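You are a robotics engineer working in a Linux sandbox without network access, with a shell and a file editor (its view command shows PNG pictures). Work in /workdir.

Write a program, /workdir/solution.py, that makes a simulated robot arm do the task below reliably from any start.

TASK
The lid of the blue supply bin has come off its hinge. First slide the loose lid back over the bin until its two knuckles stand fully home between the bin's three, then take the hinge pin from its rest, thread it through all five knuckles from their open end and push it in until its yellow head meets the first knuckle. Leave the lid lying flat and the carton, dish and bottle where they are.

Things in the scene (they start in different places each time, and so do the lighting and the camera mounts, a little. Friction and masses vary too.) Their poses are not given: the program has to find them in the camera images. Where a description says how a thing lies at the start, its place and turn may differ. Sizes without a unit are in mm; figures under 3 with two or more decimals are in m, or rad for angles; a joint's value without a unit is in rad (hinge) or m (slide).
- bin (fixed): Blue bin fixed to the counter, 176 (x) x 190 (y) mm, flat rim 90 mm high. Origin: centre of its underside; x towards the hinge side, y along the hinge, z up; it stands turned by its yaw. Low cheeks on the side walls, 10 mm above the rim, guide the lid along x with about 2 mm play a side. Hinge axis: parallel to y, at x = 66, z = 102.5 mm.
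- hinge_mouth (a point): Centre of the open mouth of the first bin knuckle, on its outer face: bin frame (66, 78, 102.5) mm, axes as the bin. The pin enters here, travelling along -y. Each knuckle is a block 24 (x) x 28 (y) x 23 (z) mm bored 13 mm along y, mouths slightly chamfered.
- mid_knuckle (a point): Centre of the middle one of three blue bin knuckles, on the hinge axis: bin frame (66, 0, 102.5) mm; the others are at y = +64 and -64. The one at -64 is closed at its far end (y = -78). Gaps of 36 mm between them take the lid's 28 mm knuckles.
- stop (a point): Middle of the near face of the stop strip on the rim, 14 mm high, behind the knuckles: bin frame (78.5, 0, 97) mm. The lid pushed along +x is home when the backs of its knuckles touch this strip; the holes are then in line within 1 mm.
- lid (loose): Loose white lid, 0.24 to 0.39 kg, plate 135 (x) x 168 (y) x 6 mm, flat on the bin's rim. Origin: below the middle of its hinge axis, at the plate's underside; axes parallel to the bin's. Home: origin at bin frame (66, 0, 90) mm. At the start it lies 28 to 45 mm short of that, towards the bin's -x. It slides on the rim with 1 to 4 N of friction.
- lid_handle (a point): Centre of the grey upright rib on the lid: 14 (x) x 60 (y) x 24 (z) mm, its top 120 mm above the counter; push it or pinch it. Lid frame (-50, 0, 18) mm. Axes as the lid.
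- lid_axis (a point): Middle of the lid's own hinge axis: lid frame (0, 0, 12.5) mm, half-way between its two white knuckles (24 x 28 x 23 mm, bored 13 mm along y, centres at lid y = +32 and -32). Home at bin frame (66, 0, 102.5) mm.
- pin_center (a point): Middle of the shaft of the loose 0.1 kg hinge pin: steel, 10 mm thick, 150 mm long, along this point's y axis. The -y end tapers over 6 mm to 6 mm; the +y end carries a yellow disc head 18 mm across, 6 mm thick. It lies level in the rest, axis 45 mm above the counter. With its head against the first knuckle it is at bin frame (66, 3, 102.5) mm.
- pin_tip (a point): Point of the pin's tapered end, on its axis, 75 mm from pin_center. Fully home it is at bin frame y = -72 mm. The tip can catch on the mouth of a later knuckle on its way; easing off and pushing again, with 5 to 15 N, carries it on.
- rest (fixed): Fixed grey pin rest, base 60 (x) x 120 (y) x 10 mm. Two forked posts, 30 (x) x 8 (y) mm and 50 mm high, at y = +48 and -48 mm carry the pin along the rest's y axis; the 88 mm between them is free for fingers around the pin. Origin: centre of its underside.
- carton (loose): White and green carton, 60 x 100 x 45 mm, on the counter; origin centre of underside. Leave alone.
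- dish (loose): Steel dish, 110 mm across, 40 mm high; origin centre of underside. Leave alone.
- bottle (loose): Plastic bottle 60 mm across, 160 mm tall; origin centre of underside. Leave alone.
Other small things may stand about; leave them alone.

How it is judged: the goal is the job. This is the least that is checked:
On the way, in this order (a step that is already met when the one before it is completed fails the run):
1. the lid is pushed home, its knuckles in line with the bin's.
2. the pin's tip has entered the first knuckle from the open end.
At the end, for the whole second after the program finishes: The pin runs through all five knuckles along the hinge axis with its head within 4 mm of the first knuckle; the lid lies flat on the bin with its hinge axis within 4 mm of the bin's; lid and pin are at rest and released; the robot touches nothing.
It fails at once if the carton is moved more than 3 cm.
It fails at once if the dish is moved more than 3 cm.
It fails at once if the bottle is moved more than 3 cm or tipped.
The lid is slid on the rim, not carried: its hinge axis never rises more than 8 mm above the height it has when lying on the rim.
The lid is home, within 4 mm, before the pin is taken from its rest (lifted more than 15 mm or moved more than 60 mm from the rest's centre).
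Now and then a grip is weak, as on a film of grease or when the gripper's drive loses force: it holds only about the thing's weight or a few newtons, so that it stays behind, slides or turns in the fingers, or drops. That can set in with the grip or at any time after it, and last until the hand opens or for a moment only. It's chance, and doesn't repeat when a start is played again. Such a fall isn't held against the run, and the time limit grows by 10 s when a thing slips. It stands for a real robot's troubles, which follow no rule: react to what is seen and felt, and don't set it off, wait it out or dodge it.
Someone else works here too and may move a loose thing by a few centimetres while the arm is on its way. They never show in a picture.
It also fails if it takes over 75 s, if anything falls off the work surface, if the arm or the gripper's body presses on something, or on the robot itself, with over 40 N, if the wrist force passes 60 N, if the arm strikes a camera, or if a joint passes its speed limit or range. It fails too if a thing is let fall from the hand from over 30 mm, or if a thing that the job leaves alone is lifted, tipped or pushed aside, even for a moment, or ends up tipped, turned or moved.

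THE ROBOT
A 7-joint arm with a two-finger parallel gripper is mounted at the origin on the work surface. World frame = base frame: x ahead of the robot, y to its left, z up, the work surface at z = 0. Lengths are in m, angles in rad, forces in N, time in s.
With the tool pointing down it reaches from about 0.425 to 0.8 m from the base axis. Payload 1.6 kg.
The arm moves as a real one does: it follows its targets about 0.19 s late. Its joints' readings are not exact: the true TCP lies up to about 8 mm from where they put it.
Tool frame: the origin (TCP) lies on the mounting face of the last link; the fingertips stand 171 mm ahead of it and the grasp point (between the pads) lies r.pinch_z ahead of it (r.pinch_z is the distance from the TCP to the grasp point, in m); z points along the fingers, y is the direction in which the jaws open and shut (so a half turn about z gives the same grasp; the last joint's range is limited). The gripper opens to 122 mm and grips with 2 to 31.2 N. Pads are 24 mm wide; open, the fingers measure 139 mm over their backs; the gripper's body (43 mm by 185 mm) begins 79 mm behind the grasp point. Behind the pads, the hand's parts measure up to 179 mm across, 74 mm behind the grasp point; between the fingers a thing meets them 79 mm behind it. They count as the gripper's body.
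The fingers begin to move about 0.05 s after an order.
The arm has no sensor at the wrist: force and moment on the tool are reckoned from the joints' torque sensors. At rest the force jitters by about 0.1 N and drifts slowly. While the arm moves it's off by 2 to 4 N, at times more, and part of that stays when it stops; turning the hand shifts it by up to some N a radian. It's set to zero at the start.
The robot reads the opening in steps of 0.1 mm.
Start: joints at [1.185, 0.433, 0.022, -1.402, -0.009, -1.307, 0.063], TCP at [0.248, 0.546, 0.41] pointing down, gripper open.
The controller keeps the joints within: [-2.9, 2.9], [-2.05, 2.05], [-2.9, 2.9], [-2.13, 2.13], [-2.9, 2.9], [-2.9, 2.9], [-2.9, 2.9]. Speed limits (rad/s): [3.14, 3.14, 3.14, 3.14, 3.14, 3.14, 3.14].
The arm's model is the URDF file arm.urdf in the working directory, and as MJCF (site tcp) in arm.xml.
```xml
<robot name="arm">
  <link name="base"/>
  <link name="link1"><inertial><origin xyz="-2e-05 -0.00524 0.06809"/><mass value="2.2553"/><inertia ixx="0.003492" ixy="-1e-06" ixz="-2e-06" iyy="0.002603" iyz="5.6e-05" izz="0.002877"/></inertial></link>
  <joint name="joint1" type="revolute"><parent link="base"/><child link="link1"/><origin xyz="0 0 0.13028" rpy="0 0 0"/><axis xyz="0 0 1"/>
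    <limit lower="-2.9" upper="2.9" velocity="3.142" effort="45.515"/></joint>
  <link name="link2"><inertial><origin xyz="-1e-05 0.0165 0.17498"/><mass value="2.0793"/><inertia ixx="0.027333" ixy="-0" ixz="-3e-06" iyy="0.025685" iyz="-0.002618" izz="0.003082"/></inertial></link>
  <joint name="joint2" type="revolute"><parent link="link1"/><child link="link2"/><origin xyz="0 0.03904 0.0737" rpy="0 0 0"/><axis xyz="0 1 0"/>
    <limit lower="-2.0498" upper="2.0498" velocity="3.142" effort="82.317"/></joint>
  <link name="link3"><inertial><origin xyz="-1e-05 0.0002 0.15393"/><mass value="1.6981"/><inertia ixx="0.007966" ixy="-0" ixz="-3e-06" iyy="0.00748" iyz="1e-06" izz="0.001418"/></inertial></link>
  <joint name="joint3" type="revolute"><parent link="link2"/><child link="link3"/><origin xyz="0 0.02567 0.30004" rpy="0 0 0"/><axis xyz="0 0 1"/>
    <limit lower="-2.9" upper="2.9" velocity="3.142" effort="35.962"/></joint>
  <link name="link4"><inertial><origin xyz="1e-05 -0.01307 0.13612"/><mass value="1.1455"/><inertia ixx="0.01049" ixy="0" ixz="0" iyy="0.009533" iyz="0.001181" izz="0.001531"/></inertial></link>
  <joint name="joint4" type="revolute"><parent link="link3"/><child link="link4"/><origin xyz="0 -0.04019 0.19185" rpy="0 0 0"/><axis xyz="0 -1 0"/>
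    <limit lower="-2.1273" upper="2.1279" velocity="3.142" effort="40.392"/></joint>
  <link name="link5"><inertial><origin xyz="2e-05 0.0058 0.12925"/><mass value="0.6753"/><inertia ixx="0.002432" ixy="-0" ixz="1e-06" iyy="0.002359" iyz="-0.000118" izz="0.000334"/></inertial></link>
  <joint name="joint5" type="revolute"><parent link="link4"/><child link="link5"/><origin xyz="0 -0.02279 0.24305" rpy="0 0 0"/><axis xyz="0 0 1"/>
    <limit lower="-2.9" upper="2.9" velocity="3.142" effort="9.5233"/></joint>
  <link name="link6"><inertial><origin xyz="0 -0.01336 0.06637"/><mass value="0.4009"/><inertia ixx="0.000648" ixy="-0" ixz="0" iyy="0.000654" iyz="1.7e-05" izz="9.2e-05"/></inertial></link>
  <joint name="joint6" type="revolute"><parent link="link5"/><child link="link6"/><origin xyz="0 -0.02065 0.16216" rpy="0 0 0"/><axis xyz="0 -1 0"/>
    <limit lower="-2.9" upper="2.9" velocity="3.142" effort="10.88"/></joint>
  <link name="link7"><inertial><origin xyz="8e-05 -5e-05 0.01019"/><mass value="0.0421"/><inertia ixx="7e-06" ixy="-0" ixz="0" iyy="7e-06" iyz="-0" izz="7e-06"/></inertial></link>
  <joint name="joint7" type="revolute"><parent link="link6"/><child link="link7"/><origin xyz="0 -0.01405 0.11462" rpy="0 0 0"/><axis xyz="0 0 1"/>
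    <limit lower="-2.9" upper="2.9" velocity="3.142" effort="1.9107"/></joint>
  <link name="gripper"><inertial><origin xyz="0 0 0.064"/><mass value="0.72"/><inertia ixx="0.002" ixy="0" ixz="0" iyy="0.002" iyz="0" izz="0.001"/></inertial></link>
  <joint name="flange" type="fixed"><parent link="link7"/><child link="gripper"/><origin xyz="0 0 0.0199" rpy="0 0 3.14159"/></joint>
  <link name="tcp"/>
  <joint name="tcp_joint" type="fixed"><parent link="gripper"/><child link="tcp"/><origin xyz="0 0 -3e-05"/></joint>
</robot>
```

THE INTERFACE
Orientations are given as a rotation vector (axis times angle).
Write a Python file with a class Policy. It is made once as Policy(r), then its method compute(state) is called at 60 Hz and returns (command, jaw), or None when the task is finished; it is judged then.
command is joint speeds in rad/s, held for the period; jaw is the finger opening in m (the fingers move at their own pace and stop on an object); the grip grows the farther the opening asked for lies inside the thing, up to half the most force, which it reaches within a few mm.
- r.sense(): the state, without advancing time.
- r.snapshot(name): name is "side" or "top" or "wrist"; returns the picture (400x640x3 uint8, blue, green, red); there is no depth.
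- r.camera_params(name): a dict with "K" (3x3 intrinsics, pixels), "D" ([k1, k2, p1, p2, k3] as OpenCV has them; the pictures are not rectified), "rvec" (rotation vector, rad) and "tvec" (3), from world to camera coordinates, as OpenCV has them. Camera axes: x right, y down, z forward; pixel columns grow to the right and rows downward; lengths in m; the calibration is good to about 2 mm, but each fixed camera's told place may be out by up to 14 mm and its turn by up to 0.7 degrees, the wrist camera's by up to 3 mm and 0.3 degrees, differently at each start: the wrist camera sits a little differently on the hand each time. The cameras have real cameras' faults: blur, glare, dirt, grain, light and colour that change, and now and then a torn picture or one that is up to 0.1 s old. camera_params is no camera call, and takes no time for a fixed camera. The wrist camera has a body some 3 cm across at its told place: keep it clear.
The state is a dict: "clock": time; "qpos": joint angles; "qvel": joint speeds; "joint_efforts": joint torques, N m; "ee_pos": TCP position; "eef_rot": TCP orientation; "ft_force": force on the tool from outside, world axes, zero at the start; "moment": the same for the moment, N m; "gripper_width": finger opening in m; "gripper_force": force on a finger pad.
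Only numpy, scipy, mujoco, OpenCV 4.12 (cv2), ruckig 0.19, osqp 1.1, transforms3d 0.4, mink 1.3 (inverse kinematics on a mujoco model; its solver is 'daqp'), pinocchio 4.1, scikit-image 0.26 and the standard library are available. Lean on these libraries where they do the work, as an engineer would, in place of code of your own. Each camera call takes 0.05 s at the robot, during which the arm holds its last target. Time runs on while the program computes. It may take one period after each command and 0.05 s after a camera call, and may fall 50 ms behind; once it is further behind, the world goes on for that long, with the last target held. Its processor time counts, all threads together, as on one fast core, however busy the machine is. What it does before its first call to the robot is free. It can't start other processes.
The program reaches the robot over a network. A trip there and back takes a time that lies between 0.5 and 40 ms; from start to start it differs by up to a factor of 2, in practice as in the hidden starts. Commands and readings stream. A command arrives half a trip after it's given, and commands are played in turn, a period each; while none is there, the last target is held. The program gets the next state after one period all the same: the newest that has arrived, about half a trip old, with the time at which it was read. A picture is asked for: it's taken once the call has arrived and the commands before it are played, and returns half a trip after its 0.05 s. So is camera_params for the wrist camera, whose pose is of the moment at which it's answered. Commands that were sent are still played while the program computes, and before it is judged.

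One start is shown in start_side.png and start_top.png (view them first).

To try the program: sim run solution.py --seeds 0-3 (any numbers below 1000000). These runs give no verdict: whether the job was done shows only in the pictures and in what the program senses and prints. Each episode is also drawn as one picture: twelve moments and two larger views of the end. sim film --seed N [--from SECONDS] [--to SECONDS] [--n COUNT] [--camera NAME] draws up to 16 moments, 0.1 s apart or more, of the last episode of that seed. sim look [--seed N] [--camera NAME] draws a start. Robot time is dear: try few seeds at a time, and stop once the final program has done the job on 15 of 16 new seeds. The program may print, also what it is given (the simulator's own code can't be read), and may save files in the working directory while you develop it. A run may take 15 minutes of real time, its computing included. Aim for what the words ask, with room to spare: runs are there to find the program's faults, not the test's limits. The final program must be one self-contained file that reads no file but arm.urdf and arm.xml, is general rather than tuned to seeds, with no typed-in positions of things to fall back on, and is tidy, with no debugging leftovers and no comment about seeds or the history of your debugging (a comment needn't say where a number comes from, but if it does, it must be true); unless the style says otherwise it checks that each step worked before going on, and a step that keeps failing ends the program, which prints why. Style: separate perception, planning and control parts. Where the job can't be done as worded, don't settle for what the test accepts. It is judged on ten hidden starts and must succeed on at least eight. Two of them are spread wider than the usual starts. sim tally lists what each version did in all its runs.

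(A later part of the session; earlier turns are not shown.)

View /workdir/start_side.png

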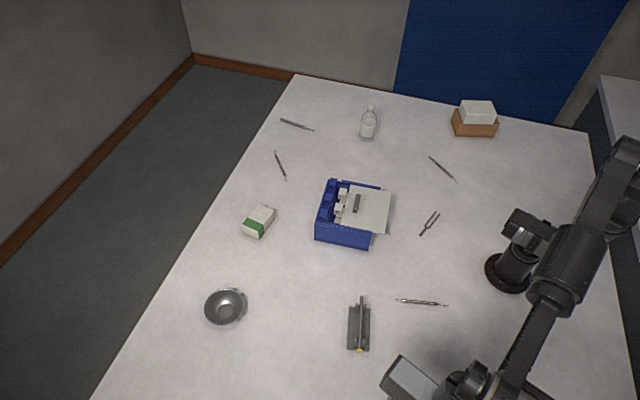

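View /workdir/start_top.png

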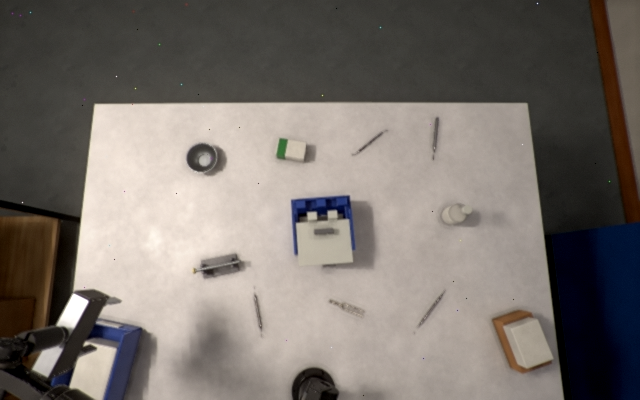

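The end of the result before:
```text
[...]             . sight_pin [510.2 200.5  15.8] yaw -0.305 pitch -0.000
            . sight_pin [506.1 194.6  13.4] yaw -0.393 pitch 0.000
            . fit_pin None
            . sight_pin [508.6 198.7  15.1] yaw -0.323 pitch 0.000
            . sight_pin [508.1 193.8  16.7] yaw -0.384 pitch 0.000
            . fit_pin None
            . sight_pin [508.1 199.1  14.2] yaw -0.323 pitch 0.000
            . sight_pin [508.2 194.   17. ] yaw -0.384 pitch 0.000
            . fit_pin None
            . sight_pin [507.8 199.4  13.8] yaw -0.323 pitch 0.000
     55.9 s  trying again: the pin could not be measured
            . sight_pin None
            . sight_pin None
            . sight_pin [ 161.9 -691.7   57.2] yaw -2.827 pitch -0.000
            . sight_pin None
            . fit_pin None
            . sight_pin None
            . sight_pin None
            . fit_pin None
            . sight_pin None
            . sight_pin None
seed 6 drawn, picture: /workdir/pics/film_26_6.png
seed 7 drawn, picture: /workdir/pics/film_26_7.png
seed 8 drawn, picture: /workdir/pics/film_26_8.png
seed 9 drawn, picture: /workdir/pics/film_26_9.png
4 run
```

```bash
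cd /workdir; ls data; cat > dev/t3.py <<'E'
import sys,time; sys.path.insert(0,'dev')
import S0 as S; from S0 import *; from util import *
last=[]; R=S.refine
def spy(g,*a,**k):
    o=R(g,*a,**k); last.append((g,o[0],o[1])); return o
S.refine=spy; ims=[]
for seed,t0 in ((7,15),(6,30),(7,28),(9,30)):
    V,L=load(S,seed); W=[v for v in V if v.name=='wrist' and v.t>t0]; k=[i for i,v in enumerate(W) if v.jaw<.05][0]
    p=fit_pin(W[k-1:k+1],sight_pin(W[k-1])); print(seed,p and p.pos,[(l[1]*1e3,np.array(l[2])) for l in last[-2:]])
    ims+=[draw(S,v,*last[-1][:2],1.2) for v in W[k-1:k+1]]
mont(ims,2)
E
python3 dev/t3.py
```

View /workdir/dev/v.png

View /workdir/pics/film_26_9.png

```text
bin_a.png
bin_b.png
bin_c.png
bin_d.png
bin_e.png
bin_f.png
f_open.png
p1.pkl
p1_s0.pkl
pin_a.png
pin_b.png
pin_c.png
r0.pkl
r1.pkl
r2.pkl
r3.pkl
r4.pkl
r5.pkl
r6.pkl
r7.pkl
r8.pkl
r9.pkl
start_s0.pkl
start_s1.pkl
start_s10.pkl
start_s11.pkl
start_s2.pkl
start_s3.pkl
start_s4.pkl
start_s5.pkl
start_s6.pkl
start_s7.pkl
start_s8.pkl
start_s9.pkl
7 [0.4  0.34 0.04] [(array([  411.62,   411.68,    45.05, -1761.51,   -30.  ]), array([0.89, 0.94])), (array([  410.83,   410.24,    48.03, -1752.44,  -117.25]), array([0.85, 0.88, 0.29, 0.76, 0.65, 0.97, 1.  ]))]
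6 None [(array([  597.07,   148.1 ,     8.94, -1572.98,  -600.  ]), array([0.95, 1.  ])), (array([  598.75,   152.2 ,     5.14, -1589.44,  -571.92]), array([0.34, 0.07, 0.29, 0.68, 0.85, 0.53, 0.  ]))]
7 [0.58 0.2  0.01] [(array([  608.47,   266.74,     6.73, -2016.21,    30.  ]), array([0.97, 0.94])), (array([  607.75,   266.04,     8.44, -2005.63,   -38.44]), array([0.94, 0.97, 0.82, 1.  , 1.  , 0.97, 1.  ]))]
9 None [(array([ 441.29,  221.33,   15.05, -261.97, -480.  ]), array([0.83, 1.  ])), (array([ 439.25,  222.51,   14.93, -259.96, -545.52]), array([0.25, 0.24, 0.47, 0.53, 0.79, 0.59, 0.  ]))]
```

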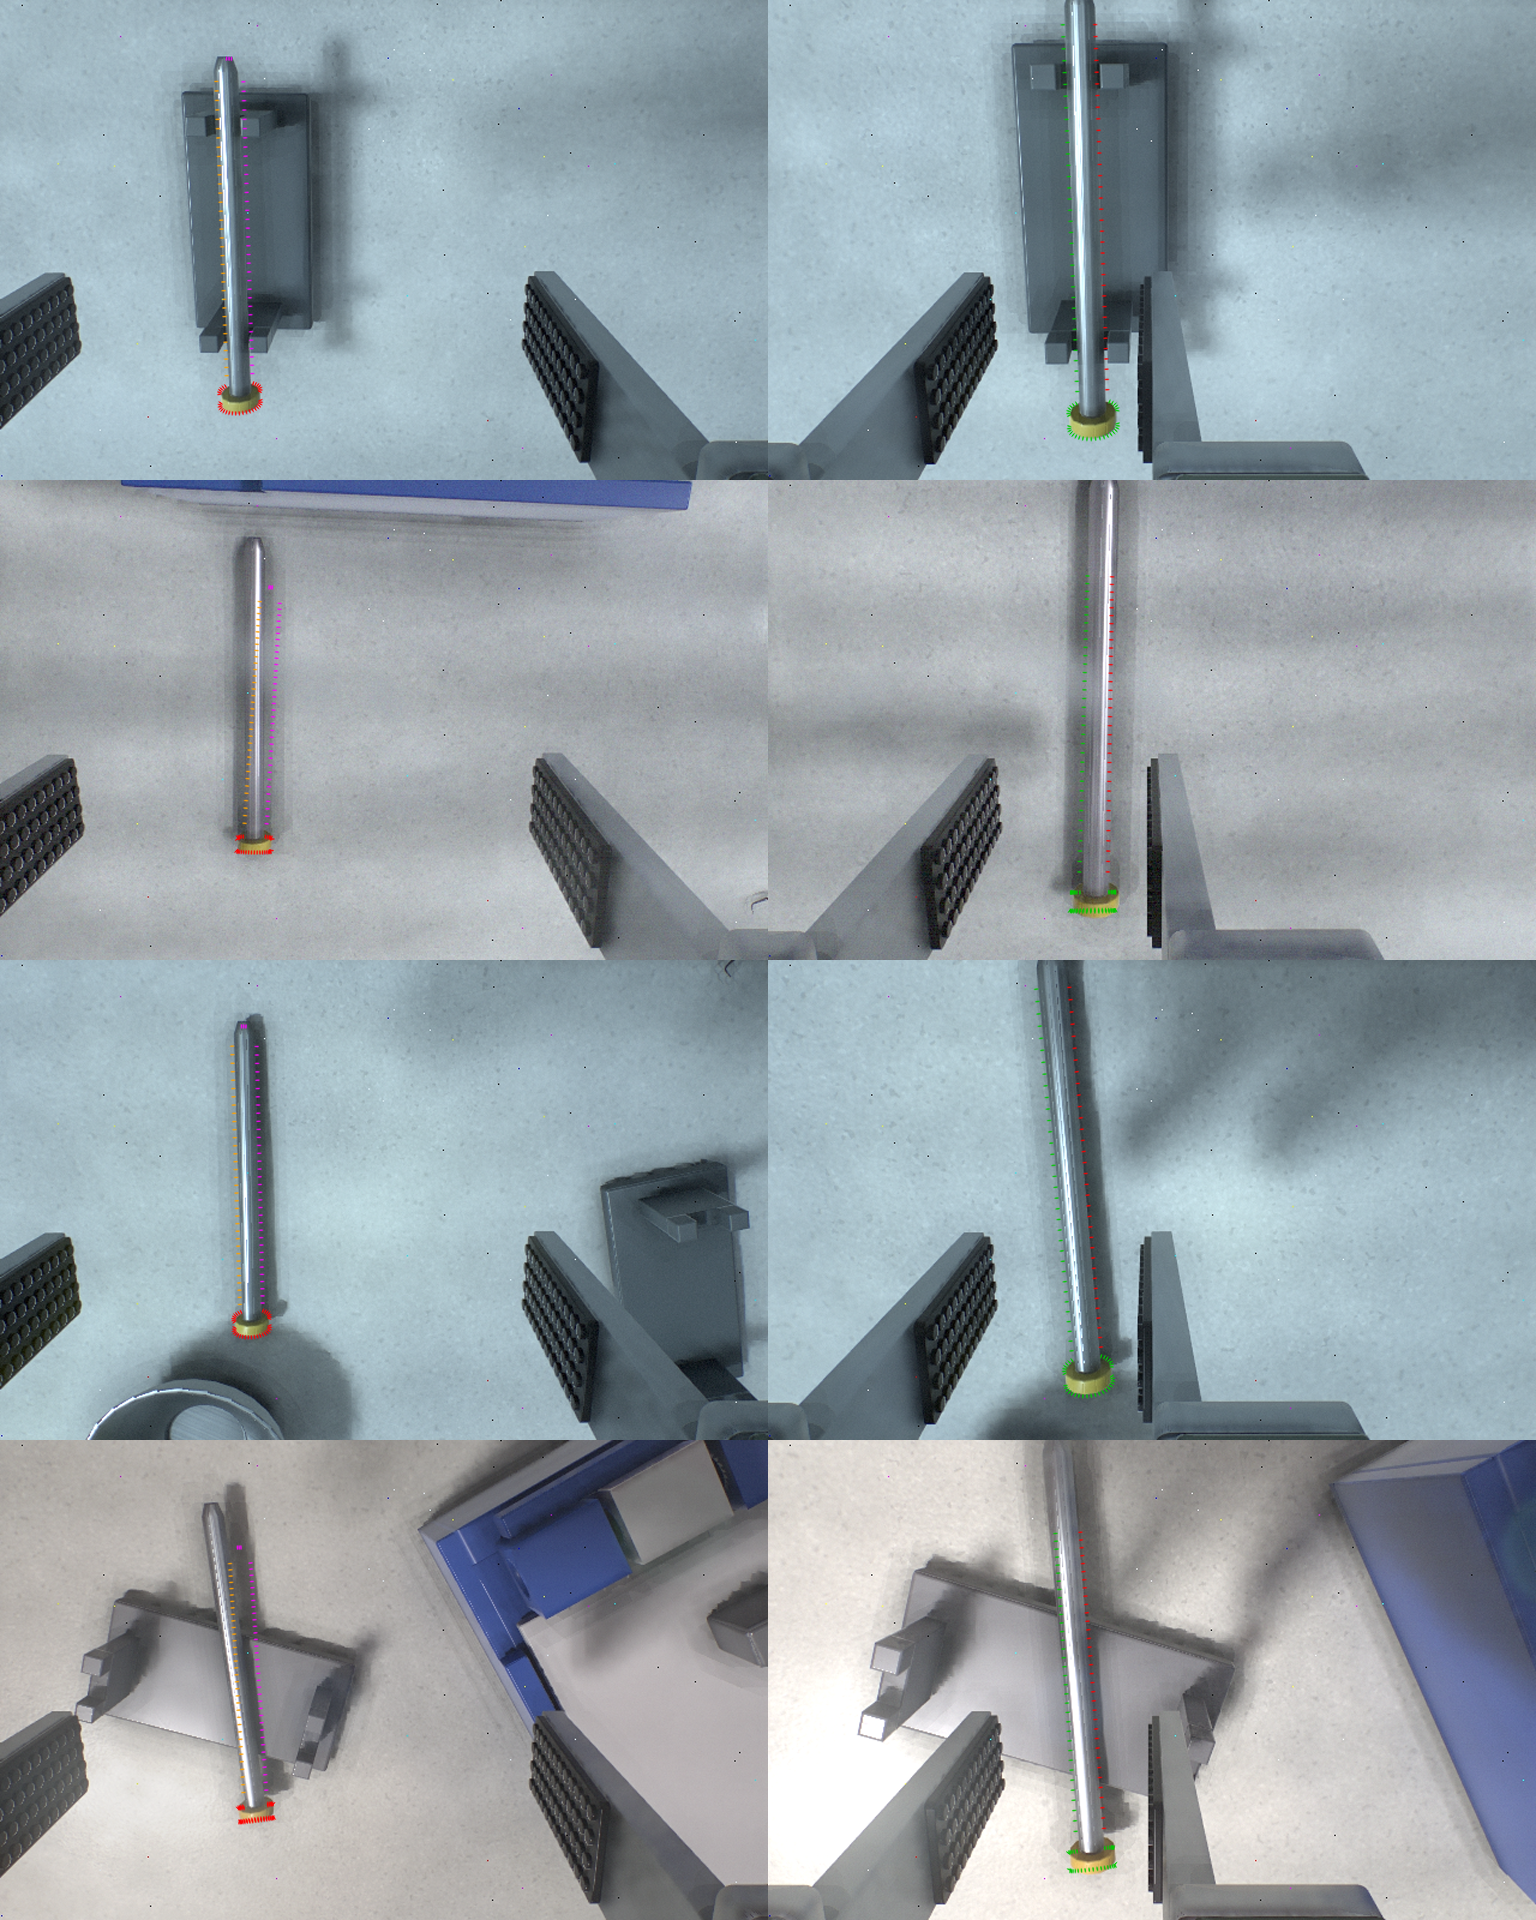

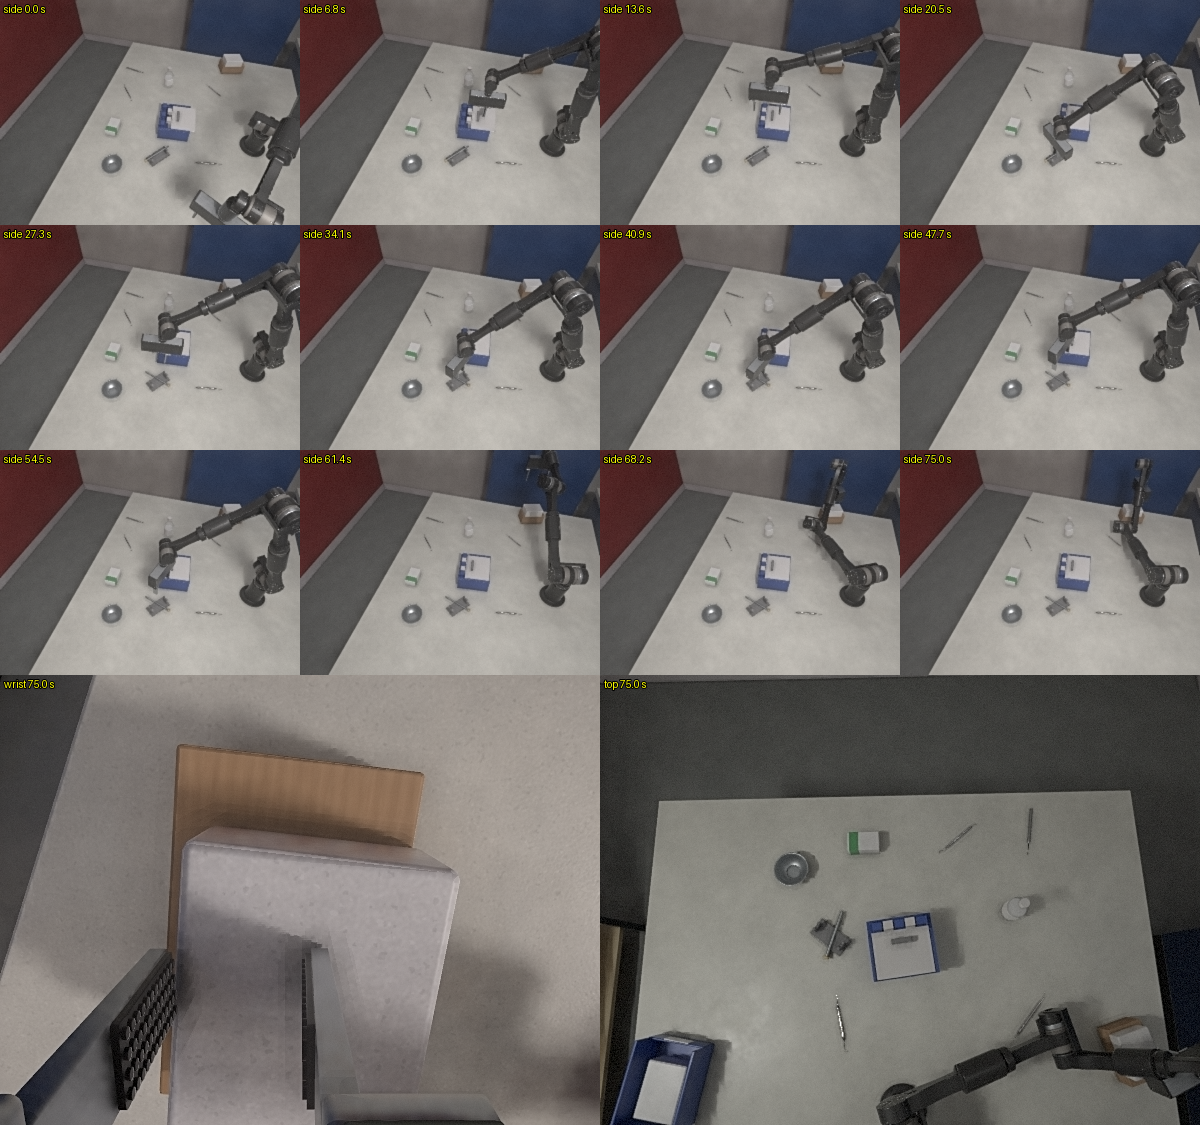

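```bash
cd /workdir; mkdir -p data/old; cp data/r?.pkl data/old/; python3 - <<'E'
import sys; sys.path.insert(0,'dev'); from sub import *
f='dev/c_per.py'
cut(f,'def head_edges','def tip_edges','''def head_edges(view, pose, x):
    """The head's outline: the arcs of its two rims, and the two short sides that join them."""
    rims = [ring(at, 0.97 * HEAD_RADIUS, 36) for at in (HEAD_X - HEAD_THICKNESS, HEAD_X)]
    arcs = outline(view, pose, x, pin_solids(), *(np.concatenate(part) for part in zip(*rims)))
    stations = HEAD_CENTRE + np.outer(np.linspace(-1, 1, 6), [MM, 0, 0])

    def place(x):
        sides = [flank(view, pose(x), stations, sign * HEAD_RADIUS) for sign in (-1, 1)]
        return [np.concatenate(part) for part in zip(arcs(x), *sides)]
    return Edges(view, view.yellow, 1, place, view.hand_mask, 2, inset=0.6)


''')
cut(f,'def shaft_edges','def head_edges','''def flank(view, pin, stations, radius):
    """Points and tangents of one side of a cylinder about the pin's axis; the radius's sign picks the side.

    The pin is drawn with facets, which makes it look 2 % thinner.
    """
    centres, axis = pin(stations), pin.rot[:, 0]
    across = unit(np.cross(axis, centres - view.camera.pos))
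    return centres + 0.98 * radius * across, np.tile(np.sign(radius) * axis, (len(centres), 1))


def shaft_edges(view, pose, start):
    """The two sides of the shaft from start to the taper."""
    stations = np.outer(np.arange(start, TIP_X - PIN_TAPER - 2 * MM, 4 * MM), [1, 0, 0])
    return [Edges(view, view.grey, 0, lambda x, r=radius: flank(view, pose(x), stations, r), view.hand_mask, 5)
            for radius in (-PIN_RADIUS, PIN_RADIUS)]


''')
cut(f,'def shaft_direction','def pin_at','''def shaft_scores(view, head, directions):
    """How much each line from the head, given as (yaw, pitch), looks like the shaft.

    Both its sides must be edges. Its glint must lie between them, which tells it from its own shadow.
    """
    yaw, pitch = directions.T
    stations = np.arange(12, 145, 6) * MM
    axes = np.repeat(np.c_[np.cos(yaw) * np.cos(pitch), np.sin(yaw) * np.cos(pitch), np.sin(pitch)], len(stations), 0)
    centres = head + axes * np.tile(stations, len(directions))[:, None]
    uv, normal = left_normals(view, centres, axes)
    radius = 0.98 * PIN_RADIUS * view.K[0, 0] / view.camera.inverse()(centres)[:, 2:]
    smooth = cv2.GaussianBlur(view.grey, (0, 0), 0.8) / view.noise
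    seen = ~view.lookup(view.hand_mask, uv)

    def level(offset):
        pixels = (uv + offset * normal).reshape(len(directions), -1, 2).astype(np.float32)
        return cv2.remap(smooth, pixels, None, cv2.INTER_LINEAR, borderMode=cv2.BORDER_REPLICATE).ravel()

    def mean(values):
        return (values * seen).reshape(len(directions), -1).mean(axis=1)
    rims = [level(sign * (radius - 1.2)) for sign in (-1, 1)]
    steps = [np.abs(level(sign * (radius + 1.2)) - rim) for sign, rim in zip((-1, 1), rims)]
    glint = np.max([level(share * radius) for share in np.linspace(-0.5, 0.5, 5)], axis=0) - np.maximum(*rims)
    sides = np.sqrt(np.prod([mean(step / (step + 8)) for step in steps], axis=0))
    return sides * (1 + mean(np.tanh(glint / 15))) / 2


''')
cut(f,'def sight_pin','def fit_held_pin','''def sight_pin(view):
    """Rough pose of the pin from one picture, its height judged by the size of its head; None if not seen."""
    directions = np.c_[np.radians(np.arange(0, 360, 0.3)), np.zeros(1200)]
    for _, pixel in yellow_spots(view)[:2]:
        x = np.r_[view.at_height(pixel, REST_Z)[0], 0, 0]
        for _ in range(2):
            scores = shaft_scores(view, x[:3], directions)
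            x[3:] = directions[np.argmax(scores)]
            x, (support,) = refine([head_edges(view, pin_at, x)], x, [0.05, 0.05, 0.05, 1e-3, 1e-3], [5, 3])
        if support > 0.5 and scores.max() > 0.12:
            x[:3] = view.at_height(view.project(x[:3]), np.clip(x[2], HEAD_RADIUS, 0.12))[0]
            return pin_at(x)
    return None


def fit_pin(views, rough):
    """Pose of the pin from two pictures taken side by side, or None if they don't agree on one.

    It may lie at any slope that keeps it above the counter; level, or with its tip down on the
    counter, is likeliest.
    """
    spots = [yellow_spots(view) for view in views]
    if not all(spots):
        return None
    head, miss = triangulate(views, [some[0][1] for some in spots])
    if miss > 4 * MM:
        return None
    x = np.r_[head, rough.yaw, 0]
    x, _ = refine([head_edges(view, pin_at, x) for view in views], x, [0.01, 0.01, 0.01, 1e-3, 1e-3], [5, 3])
    lowest = np.arcsin(np.clip((PIN_RADIUS - x[2]) / (TIP_X - HEAD_X), -0.8, 0))
    likely = [lowest, 0.0] if x[2] > 13 * MM else [lowest]
    pitches = np.r_[likely, np.arange(lowest + 0.02, 0.6, 0.02)]
    directions = np.array(list(itertools.product(rough.yaw + np.arange(-0.2, 0.2, 0.004), pitches)))
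    scores = np.prod([shaft_scores(view, x[:3], directions) for view in views], axis=0)
    x[3:] = directions[np.argmax(scores * np.where(np.isin(directions[:, 1], likely), 1.3, 1.0))]
    groups = [head_edges(view, pin_at, x) for view in views] + [tip_edges(views[0], pin_at)]
    groups += [side for view in views for side in shaft_edges(view, pin_at, HEAD_X + 8 * MM)]
    x, support = refine(groups, x, [0.01, 0.01, 0.01, 0.02, 0.002 if x[4] == 0 else 0.02], [2, 2, 2])
    return pin_at(x) if np.mean(support[:2]) > 0.5 and np.mean(support[3:]) > 0.45 else None


''')
sub(f,("        if in_reach and 0.12 * small <","        vivid = view.tool is None or patch.max() > 0.16\n        if in_reach and vivid and 0.12 * small <"))
E
cat dev/a_head.py dev/b_view.py dev/c_per.py dev/d_ctl.py dev/e_pol.py > dev/S0.py
cat > dev/t4.py <<'E'
import sys,time,glob; sys.path.insert(0,'dev')
import S0 as S; from S0 import *; from util import *
last=[]; R=S.refine
def spy(g,*a,**k):
    o=R(g,*a,**k); last.append((g,o[0],o[1])); return o
S.refine=spy; ims=[]; sc=[]; SS=S.shaft_scores
def spy2(*a): o=SS(*a); sc.append(o.max()); return o
S.shaft_scores=spy2
for seed in sys.argv[1:]:
    V,L=load(S,seed); W=[v for v in V if v.name=='wrist' and v.t>5]; n=0
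    for k in range(1,len(W)):
        if abs(W[k].jaw-.04)<.002 and n<3:
            n+=1; r=sight_pin(W[k-1]); s0=sc[-1]; t=time.process_time(); p=r and fit_pin(W[k-1:k+1],r)
            print(seed,'%.0f'%W[k].t,r and '%s %.3f %.2f y%.2f'%(r.pos*1e3,r.yaw,s0,yellow_spots(W[k])[0][0]),p and '%s %.3f %.3f'%(p.pos*1e3,p.yaw,p.pitch),np.array(last[-1][2]),np.array(sc[-2:]),'%.2f'%(time.process_time()-t))
            if r: 
                for v in W[k-1:k+1]:
                    u=int(np.clip(v.project(p.pos if p else r.pos)[0,0],60,580)); ims.append(draw(S,v,*last[-1][:2],1.25)[:,int((u-60)*1.25):][:,:150])
    for v in W[-3:]:
        if v.jaw<.005 and heads_by_hinge(v,v.bin,0): h=fit_head_on_hinge(v,v.bin); print('    hinge',h if h is None else h*1e3,[(l[1]*1e3,np.array(l[2])) for l in last[-3::2]])
mont(ims,12)
E
python3 dev/t4.py 2 3 4 5 6 7 8 9
```

View /workdir/dev/v.png

```text
2 18 [470.78 300.68  47.87] -1.524 0.56 y0.23 [472.87 301.61  46.21] -1.503 0.000 [0.87 0.98 1.   0.97 0.76 0.74 0.79] [0.6  0.47] 0.43
2 29 [470.63 298.18  50.99] -1.497 0.52 y0.23 [471.73 300.91  46.17] -1.502 -0.000 [0.87 0.96 1.   0.82 0.82 0.76 0.76] [0.54 0.47] 0.42
    hinge [-1.25 89.46 -6.48] [(array([ -0.8 ,  90.48, -11.82]), array([0.9])), (array([-1.25, 89.46, -6.48]), array([0.83]))]
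    hinge [ 1.15 -0.15 -1.47] [(array([ 0.71, -1.02,  3.06]), array([0.69])), (array([ 1.15, -0.15, -1.47]), array([0.71]))]
3 17 [588.16 271.12  46.92] -1.429 0.61 y0.34 [588.94 271.11  46.86] -1.418 -0.000 [0.89 0.96 1.   0.94 0.76 0.97 0.38] [0.69 0.58] 0.45
    hinge [-0.29 92.91 -7.02] [(array([  0.18,  93.85, -12.09]), array([0.84])), (array([-0.29, 92.91, -7.02]), array([0.89]))]
    hinge [ 0.5  -0.06 -1.47] [(array([-0.12, -1.43,  5.3 ]), array([0.69])), (array([ 0.5 , -0.06, -1.47]), array([0.67]))]
4 18 [590.26 198.48  41.63] -1.780 0.49 y0.40 [588.18 195.48  46.74] -1.782 -0.000 [1.   1.   1.   0.94 0.76 0.94 0.74] [0.49 0.56] 0.45
    hinge [ 1.26 86.6  -6.04] [(array([ 1.61, 87.24, -9.59]), array([0.89])), (array([ 1.26, 86.6 , -6.04]), array([0.86]))]
    hinge [ 1.4  -0.14 -1.46] [(array([ 0.77, -1.47,  5.62]), array([0.69])), (array([ 1.4 , -0.14, -1.46]), array([0.68]))]
5 18 [441.86 383.77  42.86] -1.859 0.49 y0.34 [440.   381.43  46.9 ] -1.860 0.000 [0.91 1.   1.   0.74 0.68 0.65 0.97] [0.52 0.55] 0.40
    hinge [-0.22 89.05 -6.43] [(array([  0.34,  90.32, -13.25]), array([0.84])), (array([-0.22, 89.05, -6.43]), array([0.77]))]
    hinge [ 0.94 -0.07 -1.47] [(array([ 0.55, -0.82,  2.59]), array([0.69])), (array([ 0.94, -0.07, -1.47]), array([0.68]))]
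6 19 [448.59 336.51  43.97] -1.246 0.59 y0.38 [448.58 334.5   46.62] -1.247 -0.000 [0.85 0.98 1.   0.91 0.85 0.94 0.71] [0.62 0.59] 0.40
6 34 [589.85  77.49   9.  ] -1.676 0.41 y0.37 None [0.96 0.98 1.   0.24 0.56 0.09 0.62] [0.43 0.4 ] 0.26
6 37 [590.28  77.47   9.  ] -1.670 0.41 y0.37 [592.17  76.08   8.81] -1.637 -0.030 [0.96 0.96 1.   0.76 0.56 0.62 0.74] [0.42 0.39] 0.23
    hinge None [(array([  5.17,  14.25, -72.92]), array([0.82])), (array([ 0.93,  0.01, -1.47]), array([0.7]))]
    hinge None [(array([  4.97,  14.14, -72.68]), array([0.7])), (array([ 0.85,  0.  , -1.47]), array([0.72]))]
    hinge [ 0.87  0.08 -1.46] [(array([0.5 , 0.15, 2.41]), array([0.84])), (array([ 0.87,  0.08, -1.46]), array([0.85]))]
7 19 [396.79 340.75  47.49] -1.770 0.58 y0.36 [397.29 341.23  46.33] -1.769 -0.000 [0.88 0.98 1.   0.68 0.59 0.76 1.  ] [0.6 0.6] 0.41
7 32 [575.85 200.48  11.91] -2.011 0.57 y0.35 [577.83 201.89   6.39] -2.008 -0.023 [0.96 0.96 0.67 0.79 1.   1.   0.97] [0.57 0.66] 0.20
7 51 [575.93 200.52  11.7 ] -2.011 0.60 y0.35 [577.76 201.71   6.6 ] -2.008 -0.022 [0.96 1.   1.   0.94 1.   1.   0.97] [0.6  0.65] 0.21
8 18 [343.69 370.73  44.65] -1.278 0.45 y0.40 [343.98 370.61  44.98] -1.273 -0.000 [1.   1.   1.   0.74 0.56 0.79 0.76] [0.47 0.47] 0.51
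8 30 [342.91 371.4   43.32] -1.272 0.48 y0.39 [342.64 369.87  45.53] -1.273 -0.000 [1.   0.98 0.67 0.74 0.74 0.94 0.68] [0.5  0.48] 0.50
    hinge [ 0.77  0.08 -1.47] [(array([-0.  , -1.58,  6.63]), array([0.73])), (array([ 0.77,  0.08, -1.47]), array([0.7]))]
    hinge [ 0.74  0.09 -1.46] [(array([ 0.06, -1.45,  6.06]), array([0.69])), (array([ 0.74,  0.09, -1.46]), array([0.69]))]
    hinge [ 0.58  0.17 -1.43] [(array([-0.02,  0.35,  5.15]), array([0.9])), (array([ 0.58,  0.17, -1.43]), array([0.86]))]
9 18 [516.07 217.56  44.06] -2.246 0.49 y0.30 [512.28 216.16  49.37] -2.256 0.000 [0.91 0.97 0.   0.65 0.82 0.91 0.88] [0.55 0.59] 0.52
9 35 [511.49 195.81  21.38] -0.325 0.51 y0.30 [509.31 198.07  16.38] -0.328 -0.000 [0.93 0.98 1.   0.44 0.97 0.68 0.82] [0.53 0.57] 0.31
9 38 [512.7  195.44  23.13] -0.319 0.50 y0.30 [509.5  197.98  16.51] -0.328 -0.000 [0.79 0.98 1.   0.24 0.94 0.76 0.88] [0.53 0.58] 0.33
```

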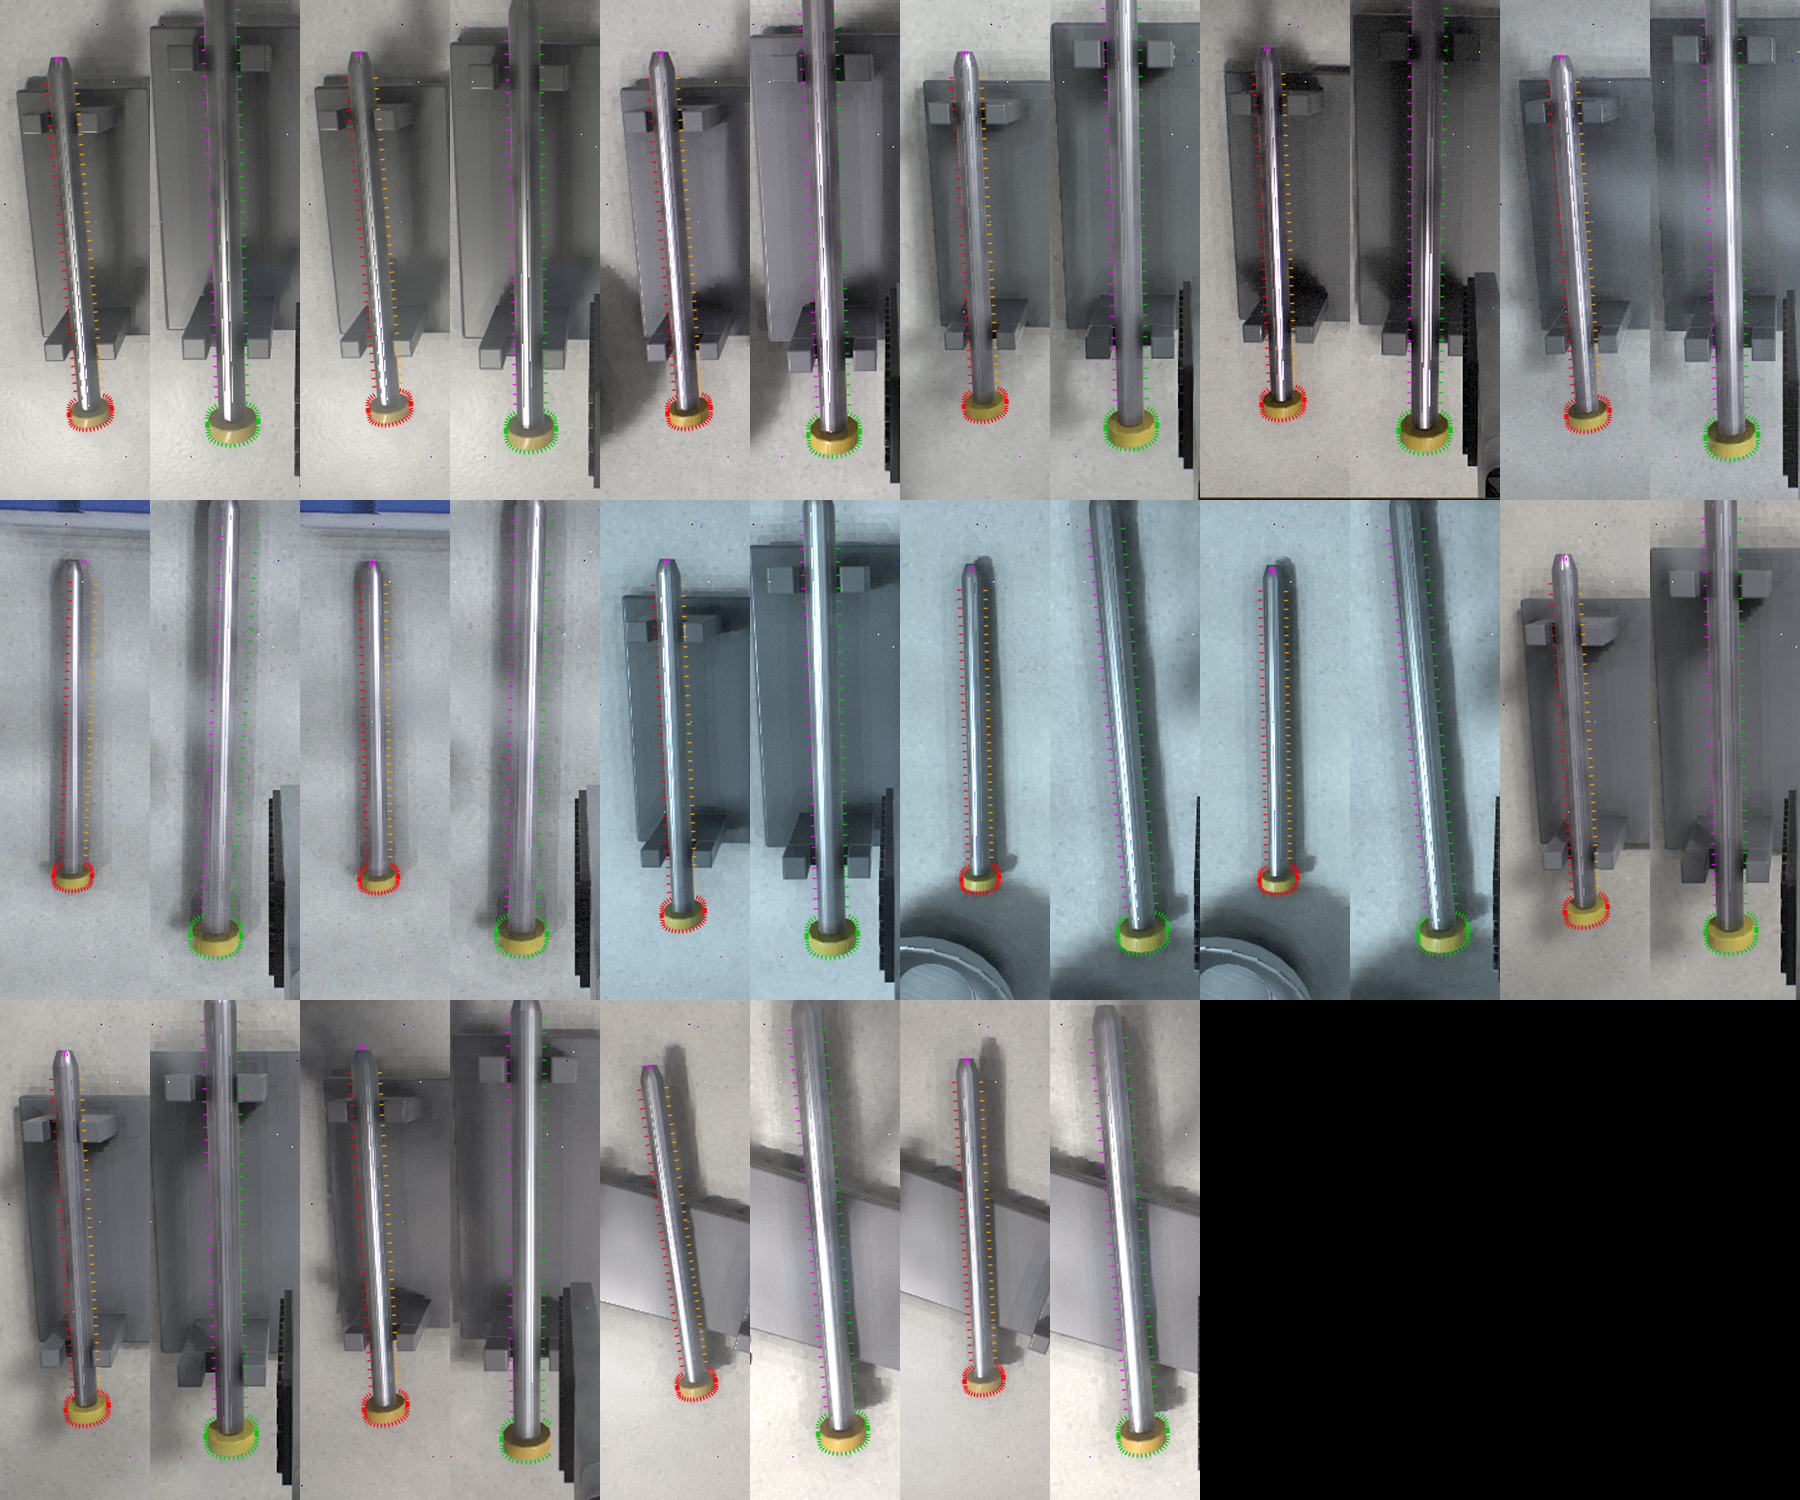

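```bash
cd /workdir; python3 - <<'E'
import sys; sys.path.insert(0,'dev'); from sub import *
f='dev/c_per.py'
sub(f,("patch.max() > 0.16","patch.max() > 0.12"),("scores.max() > 0.12","scores.max() > 0.22"),
("def fit_pin(views, rough):","def fit_pin(views, rough, counter_z):"),
("(PIN_RADIUS - x[2]) /","(counter_z + PIN_RADIUS - x[2]) /"),
("    likely = [lowest, 0.0] if x[2] > 13 * MM else [lowest]\n","    likely = [lowest, 0.0] if x[2] > counter_z + 12 * MM else [lowest]\n"),
('''        by_size, _ = refine([head_edges(view, pose, x)], x, [0.05, 0.05, 0.2], [8, 6, 4, 3])
''',''),("support > 0.4 and x[1] < 0.135 and by_size[2] > -0.05","support > 0.5 and x[1] < 0.135"))
cut(f,"    x[3:] = directions[np.argmax(scores * np.where","def fit_held_pin",'''    scores *= np.where(np.isin(directions[:, 1], likely), 1.3, 1.0)
    fits = []
    for _ in range(4):
        best = directions[np.argmax(scores)]
        scores[np.all(np.abs(directions - best) < [0.014, 0.07], axis=1)] = 0
        start, sigma = np.r_[x[:3], best], [0.01, 0.01, 0.01, 0.02, 0.002 if best[1] == 0 else 0.02]
        if best[1] == 0 and abs(x[2] - counter_z - REST_Z) < 8 * MM:
            start[:3], sigma[2] = views[1].at_height(views[1].project(x[:3]), counter_z + REST_Z)[0], MM
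        groups = [head_edges(view, pin_at, start) for view in views] + [tip_edges(views[0], pin_at)]
        groups += [side for view in views for side in shaft_edges(view, pin_at, HEAD_X + 8 * MM)]
        fit, support = refine(groups, start, sigma, [2, 2, 2])
        head, tip, shaft = np.mean(support[:2]), support[2], np.mean(support[3:])
        if head > 0.5 and shaft > 0.45:
            fits.append((shaft + 0.1 * tip + 0.1 * (best[1] in likely), fit))
    return pin_at(max(fits, key=lambda fit: fit[0])[1]) if fits else None


''')
f='dev/d_ctl.py'
sub(f,("def grasps(pin, bin_pose, tip_drop):","def grasps(pin, bin_pose):"),
("    floor = bin_pose.pos[2] + tip_drop + MM\n",""),
("pose = at_least(pose_of(frame(*pin([station, 0, 0]) + MM * UP, pin.yaw, pitch)), floor)","pose = pose_of(frame(*pin([station, 0, 0]) + MM * UP, pin.yaw, pitch))"),
("(-22, 22), np.linspace(-93, 93, 15), (74,))","(-22, 22), np.linspace(-93, 93, 15), (78,))"))
f='dev/e_pol.py'
cut(f,"    def find_pin","    def carry",'''    def sight_from_above(self, place):
        self.arm.jaw = JAW_OPEN
        yield from self.arm.move(pose_of(frame(*place[:2], 0.25, self.bin.yaw + ALONG_HINGE)))
        yield from self.arm.settle()
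        return sight_pin(self.picture("wrist")) or sight_pin(self.picture("wrist"))

    def find_pin(self):
        """Rough pose of the pin: under the hand if it was just lost, else where the fixed cameras point."""
        pin = (yield from self.sight_from_above(self.arm.pose)) if self.pin else None
        for _ in range(2):
            if pin:
                break
            yield from self.arm.move(over_bin(self.bin, 0.005, -0.028, 0.215))
            yield from self.arm.settle()
            for head in spot_heads(self.picture("top"), self.picture("side"))[:3]:
                pin = yield from self.sight_from_above(head + self.bin.rot @ [0, -0.07, 0])
                if pin:
                    break
        if not pin:
            raise StepFailed("the pin is not to be found")
        return pin

    def measure_pin(self, rough):
        """Measure the pin from two places; the second is just above it, so a late change is noticed."""
        arm = self.arm
        for _ in range(3):
            arm.jaw = 0.0
            yield from self.rise(TRAVEL_Z)
            yield from arm.move(at_least(shifted(pose_of(rough), 0.015, 0.055, 0.1), TRAVEL_Z))
            yield from arm.settle()
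            first = self.picture("wrist")
            rough = sight_pin(first) or rough
            close = shifted(pose_of(rough), -0.005, 0, 0.06)
            arm.jaw = 0.044
            yield from arm.move(at_least(close, 0.14))
            if not (yield from arm.move(close, 0.12, max_force=10)):
                yield from arm.move(shifted(arm.pose, up=0.01))
            yield from arm.trim()
            second = self.picture("wrist")
            pin = fit_pin([first, second], rough, self.bin.pos[2])
            if pin:
                return pin
            rough = sight_pin(second) or rough
        raise Setback("the pin could not be measured")

    def pick_pin(self):
        """Grip the pin near its centre of mass and lift it."""
        arm = self.arm
        self.pin = yield from self.measure_pin((yield from self.find_pin()))
        if "top" in self.bin_seen_by and gaps_show_blue(self.picture("top"), self.bin_seen_by["top"]):
            self.lid = None
            raise Setback("the lid is no longer home")
        arm.jaw = 0.028
        for grasp in grasps(self.pin, self.bin):
            yield from arm.move(shifted(grasp, up=0.025))
            if not (yield from arm.move(grasp, 0.04, max_force=6)):
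                yield from arm.move(shifted(arm.pose, up=MM))
            yield from arm.settle()
            if arm.hand.inverse()(self.pin.pos)[2] > -arm.tip_drop:
                break
            yield from arm.move(shifted(arm.pose, up=0.025))
        else:
            raise Setback("the fingers can't get at the pin")
        for _ in range(3):
            yield from arm.set_jaw(0.0)
            if arm.firm:
                break
            yield from arm.set_jaw(0.02)
        else:
            raise Setback("the fingers get no firm hold of the pin")
        held = arm.hand.inverse() @ self.pin
        self.held = frame(held.pos[0], 0, held.pos[2], 0, held.pitch)
        self.say("pin gripped")
        yield from arm.move(shifted(arm.pose, up=0.015), 0.04, abort=lambda: not arm.firm)
        if not arm.firm:
            yield from self.put_back("the grip has gone weak")
        yield from self.carry(at_least(shifted(arm.pose, up=0.015), TRAVEL_Z), 0.2)

''')
sub(f,('''        self.held = frame(self.axial_slip(), 0, 0) @ self.held
''','''        if self.arm.empty:
            raise Setback("the pin slipped out of the fingers")
        self.held = frame(self.axial_slip(), 0, 0) @ self.held
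'''))
E
cat dev/a_head.py dev/b_view.py dev/c_per.py dev/d_ctl.py dev/e_pol.py > dev/S0.py
sed -i 's/fit_pin(W\[k-1:k+1\],r)/fit_pin(W[k-1:k+1],r,W[k].bin.pos[2])/; s/,\[(l\[1\]\*1e3,np.array(l\[2\])) for l in last\[-3::2\]\])/,last[-1][2])/' dev/t4.py; python3 dev/t4.py 2 3 4 5 6 7 8 9 | cut -c1-100
cat > dev/t5.py <<'E'
import sys; sys.path.insert(0,'dev')
import S0 as S; from S0 import *; from util import *
V,L=load(S,9)
for v in V:
    if v.t>56 and v.name=='wrist': print(round(v.t,1),sight_pin(v) is not None,end='; ')
for seed in(6,7,9):
  V,L=load(S,seed)
  for i,v in enumerate(V[:-1]):
    if v.name=='top' and V[i+1].name=='side': print(seed,v.t,np.round(spot_heads(v,V[i+1])[:3],2).tolist(),[round(float(s),2) for s,_ in yellow_spots(v)],[round(float(s),2) for s,_ in yellow_spots(V[i+1])])
last=[]; R=S.refine
def spy(g,*a,**k):
    o=R(g,*a,**k); last.append(o[1]); return o
S.refine=spy
for seed in (2,3,4,5):
    V,L=load(S,seed); v=V[-2]; c=yellow_spots(v)[0][1]
    w=View(cv2.warpAffine(v.image,cv2.getRotationMatrix2D(tuple(c),0,.72),(640,400),borderMode=cv2.BORDER_REPLICATE),dict(K=v.K,D=v.D),v.camera,v.tool,v.jaw); print(fit_head_on_hinge(w,v.bin),last[-1])
E
python3 dev/t5.py
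```

```text
2 18 [470.78 300.68  47.87] -1.524 0.56 y0.23 [472.78 301.44  46.64] -1.504 -0.000 [0.88 0.91 1.   0
2 29 [470.63 298.18  50.99] -1.497 0.52 y0.23 [471.63 300.74  46.66] -1.502 -0.000 [0.7  0.57 0.   0
    hinge [-1.25 89.46 -6.48] [np.float64(0.8333333333333334)]
    hinge [ 1.15 -0.15 -1.47] [np.float64(0.7142857142857143)]
3 17 [588.16 271.12  46.92] -1.429 0.61 y0.34 [588.95 271.17  46.72] -1.418 0.000 [0.65 0.67 0.67 0.
    hinge [-0.29 92.91 -7.02] [np.float64(0.8863636363636364)]
    hinge [ 0.5  -0.06 -1.47] [np.float64(0.6666666666666666)]
4 18 [590.26 198.48  41.63] -1.780 0.49 y0.40 [588.1  195.36  47.12] -1.781 -0.000 [0.98 0.91 0.67 0
    hinge [ 1.26 86.6  -6.04] [np.float64(0.8636363636363636)]
    hinge [ 1.4  -0.14 -1.46] [np.float64(0.6818181818181818)]
5 18 [441.86 383.77  42.86] -1.859 0.49 y0.34 [440.01 381.45  46.85] -1.860 0.000 [0.86 0.83 0.   0.
    hinge [-0.22 89.05 -6.43] [np.float64(0.7727272727272727)]
    hinge [ 0.94 -0.07 -1.47] [np.float64(0.6818181818181818)]
6 19 [448.59 336.51  43.97] -1.246 0.59 y0.38 [448.57 334.47  46.71] -1.247 -0.000 [0.74 0.82 0.33 0
6 34 [589.85  77.49   9.  ] -1.676 0.41 y0.37 [592.1   76.12   9.38] -1.637 -0.019 [0.88 0.89 1.   0
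6 37 [590.28  77.47   9.  ] -1.670 0.41 y0.37 [592.12  76.1    9.29] -1.638 -0.021 [0.85 0.83 1.   0
    hinge [ 0.93  0.01 -1.47] [np.float64(0.7045454545454546)]
    hinge [ 0.85  0.   -1.47] [np.float64(0.7209302325581395)]
    hinge [ 0.87  0.08 -1.46] [np.float64(0.85)]
7 19 [396.79 340.75  47.49] -1.770 0.58 y0.36 [397.22 341.12  46.69] -1.769 -0.000 [0.8  0.83 1.   0
7 32 [575.85 200.48  11.91] -2.011 0.57 y0.35 [577.61 202.01   7.84] -2.012 -0.000 [0.96 0.94 0.   0
7 51 [575.93 200.52  11.7 ] -2.011 0.60 y0.35 [578.63 203.12   5.54] -2.012 -0.000 [0.75 0.77 1.   0
8 18 [343.69 370.73  44.65] -1.278 0.45 y0.40 [344.01 369.83  46.1 ] -1.273 -0.000 [0.98 0.93 0.33 0
8 30 [342.91 371.4   43.32] -1.272 0.48 y0.39 [342.69 369.    46.67] -1.272 -0.000 [0.98 0.93 1.   0
    hinge [ 0.77  0.08 -1.47] [np.float64(0.7045454545454546)]
    hinge [ 0.74  0.09 -1.46] [np.float64(0.6888888888888889)]
    hinge [ 0.58  0.17 -1.43] [np.float64(0.8636363636363636)]
9 18 [516.07 217.56  44.06] -2.246 0.49 y0.30 [513.31 217.06  47.56] -2.257 0.000 [0.93 0.97 1.   0.
9 35 [511.49 195.81  21.38] -0.325 0.51 y0.30 [509.59 198.39  14.27] -0.320 -0.040 [0.94 0.93 1.   0
9 38 [512.7  195.44  23.13] -0.319 0.50 y0.30 [509.74 198.4   13.77] -0.319 -0.049 [0.6  0.8  0.33 0
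62.6 False; 62.6 False; 64.5 False; 66.5 False; 68.4 False; 70.2 False; 73.1 False; 74.4 False; 6 0.0083 [[0.42, 0.41, 0.03], [0.76, 0.13, 0.04], [0.24, 0.8, 0.04]] [0.16, 0.12, 0.09, 0.09, 0.09, 0.09, 0.08, 0.08] [0.21, 0.08, 0.08]
6 12.8833 [[0.42, 0.4, 0.03], [0.78, 0.12, 0.04], [0.26, 0.81, 0.04]] [0.1, 0.1, 0.09, 0.09, 0.09, 0.09, 0.09, 0.08] [0.22, 0.08]
6 18.675 [[0.59, 0.18, 0.04], [0.29, 0.5, 0.04], [0.11, -0.6, 0.04]] [0.19, 0.18, 0.16, 0.15, 0.14, 0.14, 0.13, 0.13] [0.29, 0.09, 0.09, 0.08]
6 29.2667 [[0.6, 0.15, -0.0], [0.41, -0.1, 0.04], [0.24, 0.81, 0.04]] [0.19, 0.16, 0.13, 0.12, 0.11, 0.11, 0.11, 0.1] [0.29]
6 37.2583 [[0.61, 0.11, 0.04], [0.11, -0.66, 0.04], [0.19, 0.33, 0.04]] [0.14, 0.13, 0.13, 0.13, 0.12, 0.12, 0.11, 0.11] [0.26, 0.09]
7 0.0083 [[0.41, 0.41, 0.03], [0.02, 0.28, 0.04], [0.16, 0.38, 0.04]] [0.16, 0.11, 0.08, 0.08] [0.26, 0.12, 0.08, 0.08]
7 13.4 [[0.41, 0.41, 0.03], [0.16, -0.79, 0.04], [0.03, -0.48, 0.04]] [0.15, 0.09, 0.09, 0.08, 0.08] [0.27, 0.09, 0.08, 0.08]
7 26.9167 [[0.6, 0.27, -0.0], [0.04, -0.48, 0.04], [0.03, -0.56, 0.04]] [0.17, 0.1, 0.08, 0.08] [0.26, 0.09, 0.09, 0.08]
7 45.0833 [[0.6, 0.27, -0.0], [0.16, -0.78, 0.04], [0.04, -0.49, 0.04]] [0.18, 0.09, 0.08] [0.27, 0.11, 0.1, 0.08]
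7 63.325 [[0.6, 0.27, -0.0], [0.16, -0.77, 0.05], [0.04, -0.43, 0.04]] [0.18, 0.09, 0.08, 0.08, 0.07] [0.26, 0.08, 0.08, 0.08]
9 0.0083 [[0.55, 0.3, 0.04], [0.38, -0.77, 0.04], [0.13, 0.37, 0.04]] [0.22, 0.15, 0.15, 0.13, 0.11, 0.11, 0.11, 0.1] [0.17, 0.09]
9 12.7333 [[0.55, 0.3, 0.04], [0.21, -0.78, 0.04], [0.33, -0.77, 0.04]] [0.34, 0.2, 0.17, 0.16, 0.14, 0.14, 0.13, 0.13] [0.19]
9 18.3667 [[0.44, 0.26, 0.04], [0.36, -0.77, 0.04], [0.11, 0.25, 0.04]] [0.25, 0.15, 0.12, 0.11, 0.11, 0.1, 0.09, 0.09] [0.16]
9 28.8333 [[0.44, 0.26, 0.04], [0.23, -0.77, 0.04], [0.41, -0.77, 0.04]] [0.22, 0.16, 0.16, 0.15, 0.12, 0.12, 0.11, 0.11] [0.13]
9 43.625 [[0.44, 0.26, 0.04], [0.4, -0.77, 0.04], [0.25, -0.65, 0.04]] [0.25, 0.18, 0.14, 0.14, 0.12, 0.12, 0.11, 0.11] [0.13]
9 58.575 [[0.16, -0.77, 0.04], [0.06, -0.77, 0.04], [0.44, 0.26, 0.04]] [0.28, 0.25, 0.23, 0.19, 0.16, 0.16, 0.14, 0.13] [0.12]
None [np.float64(0.3953488372093023)]
None [np.float64(0.4)]
None [np.float64(0.4186046511627907)]
None [np.float64(0.38636363636363635)]
```

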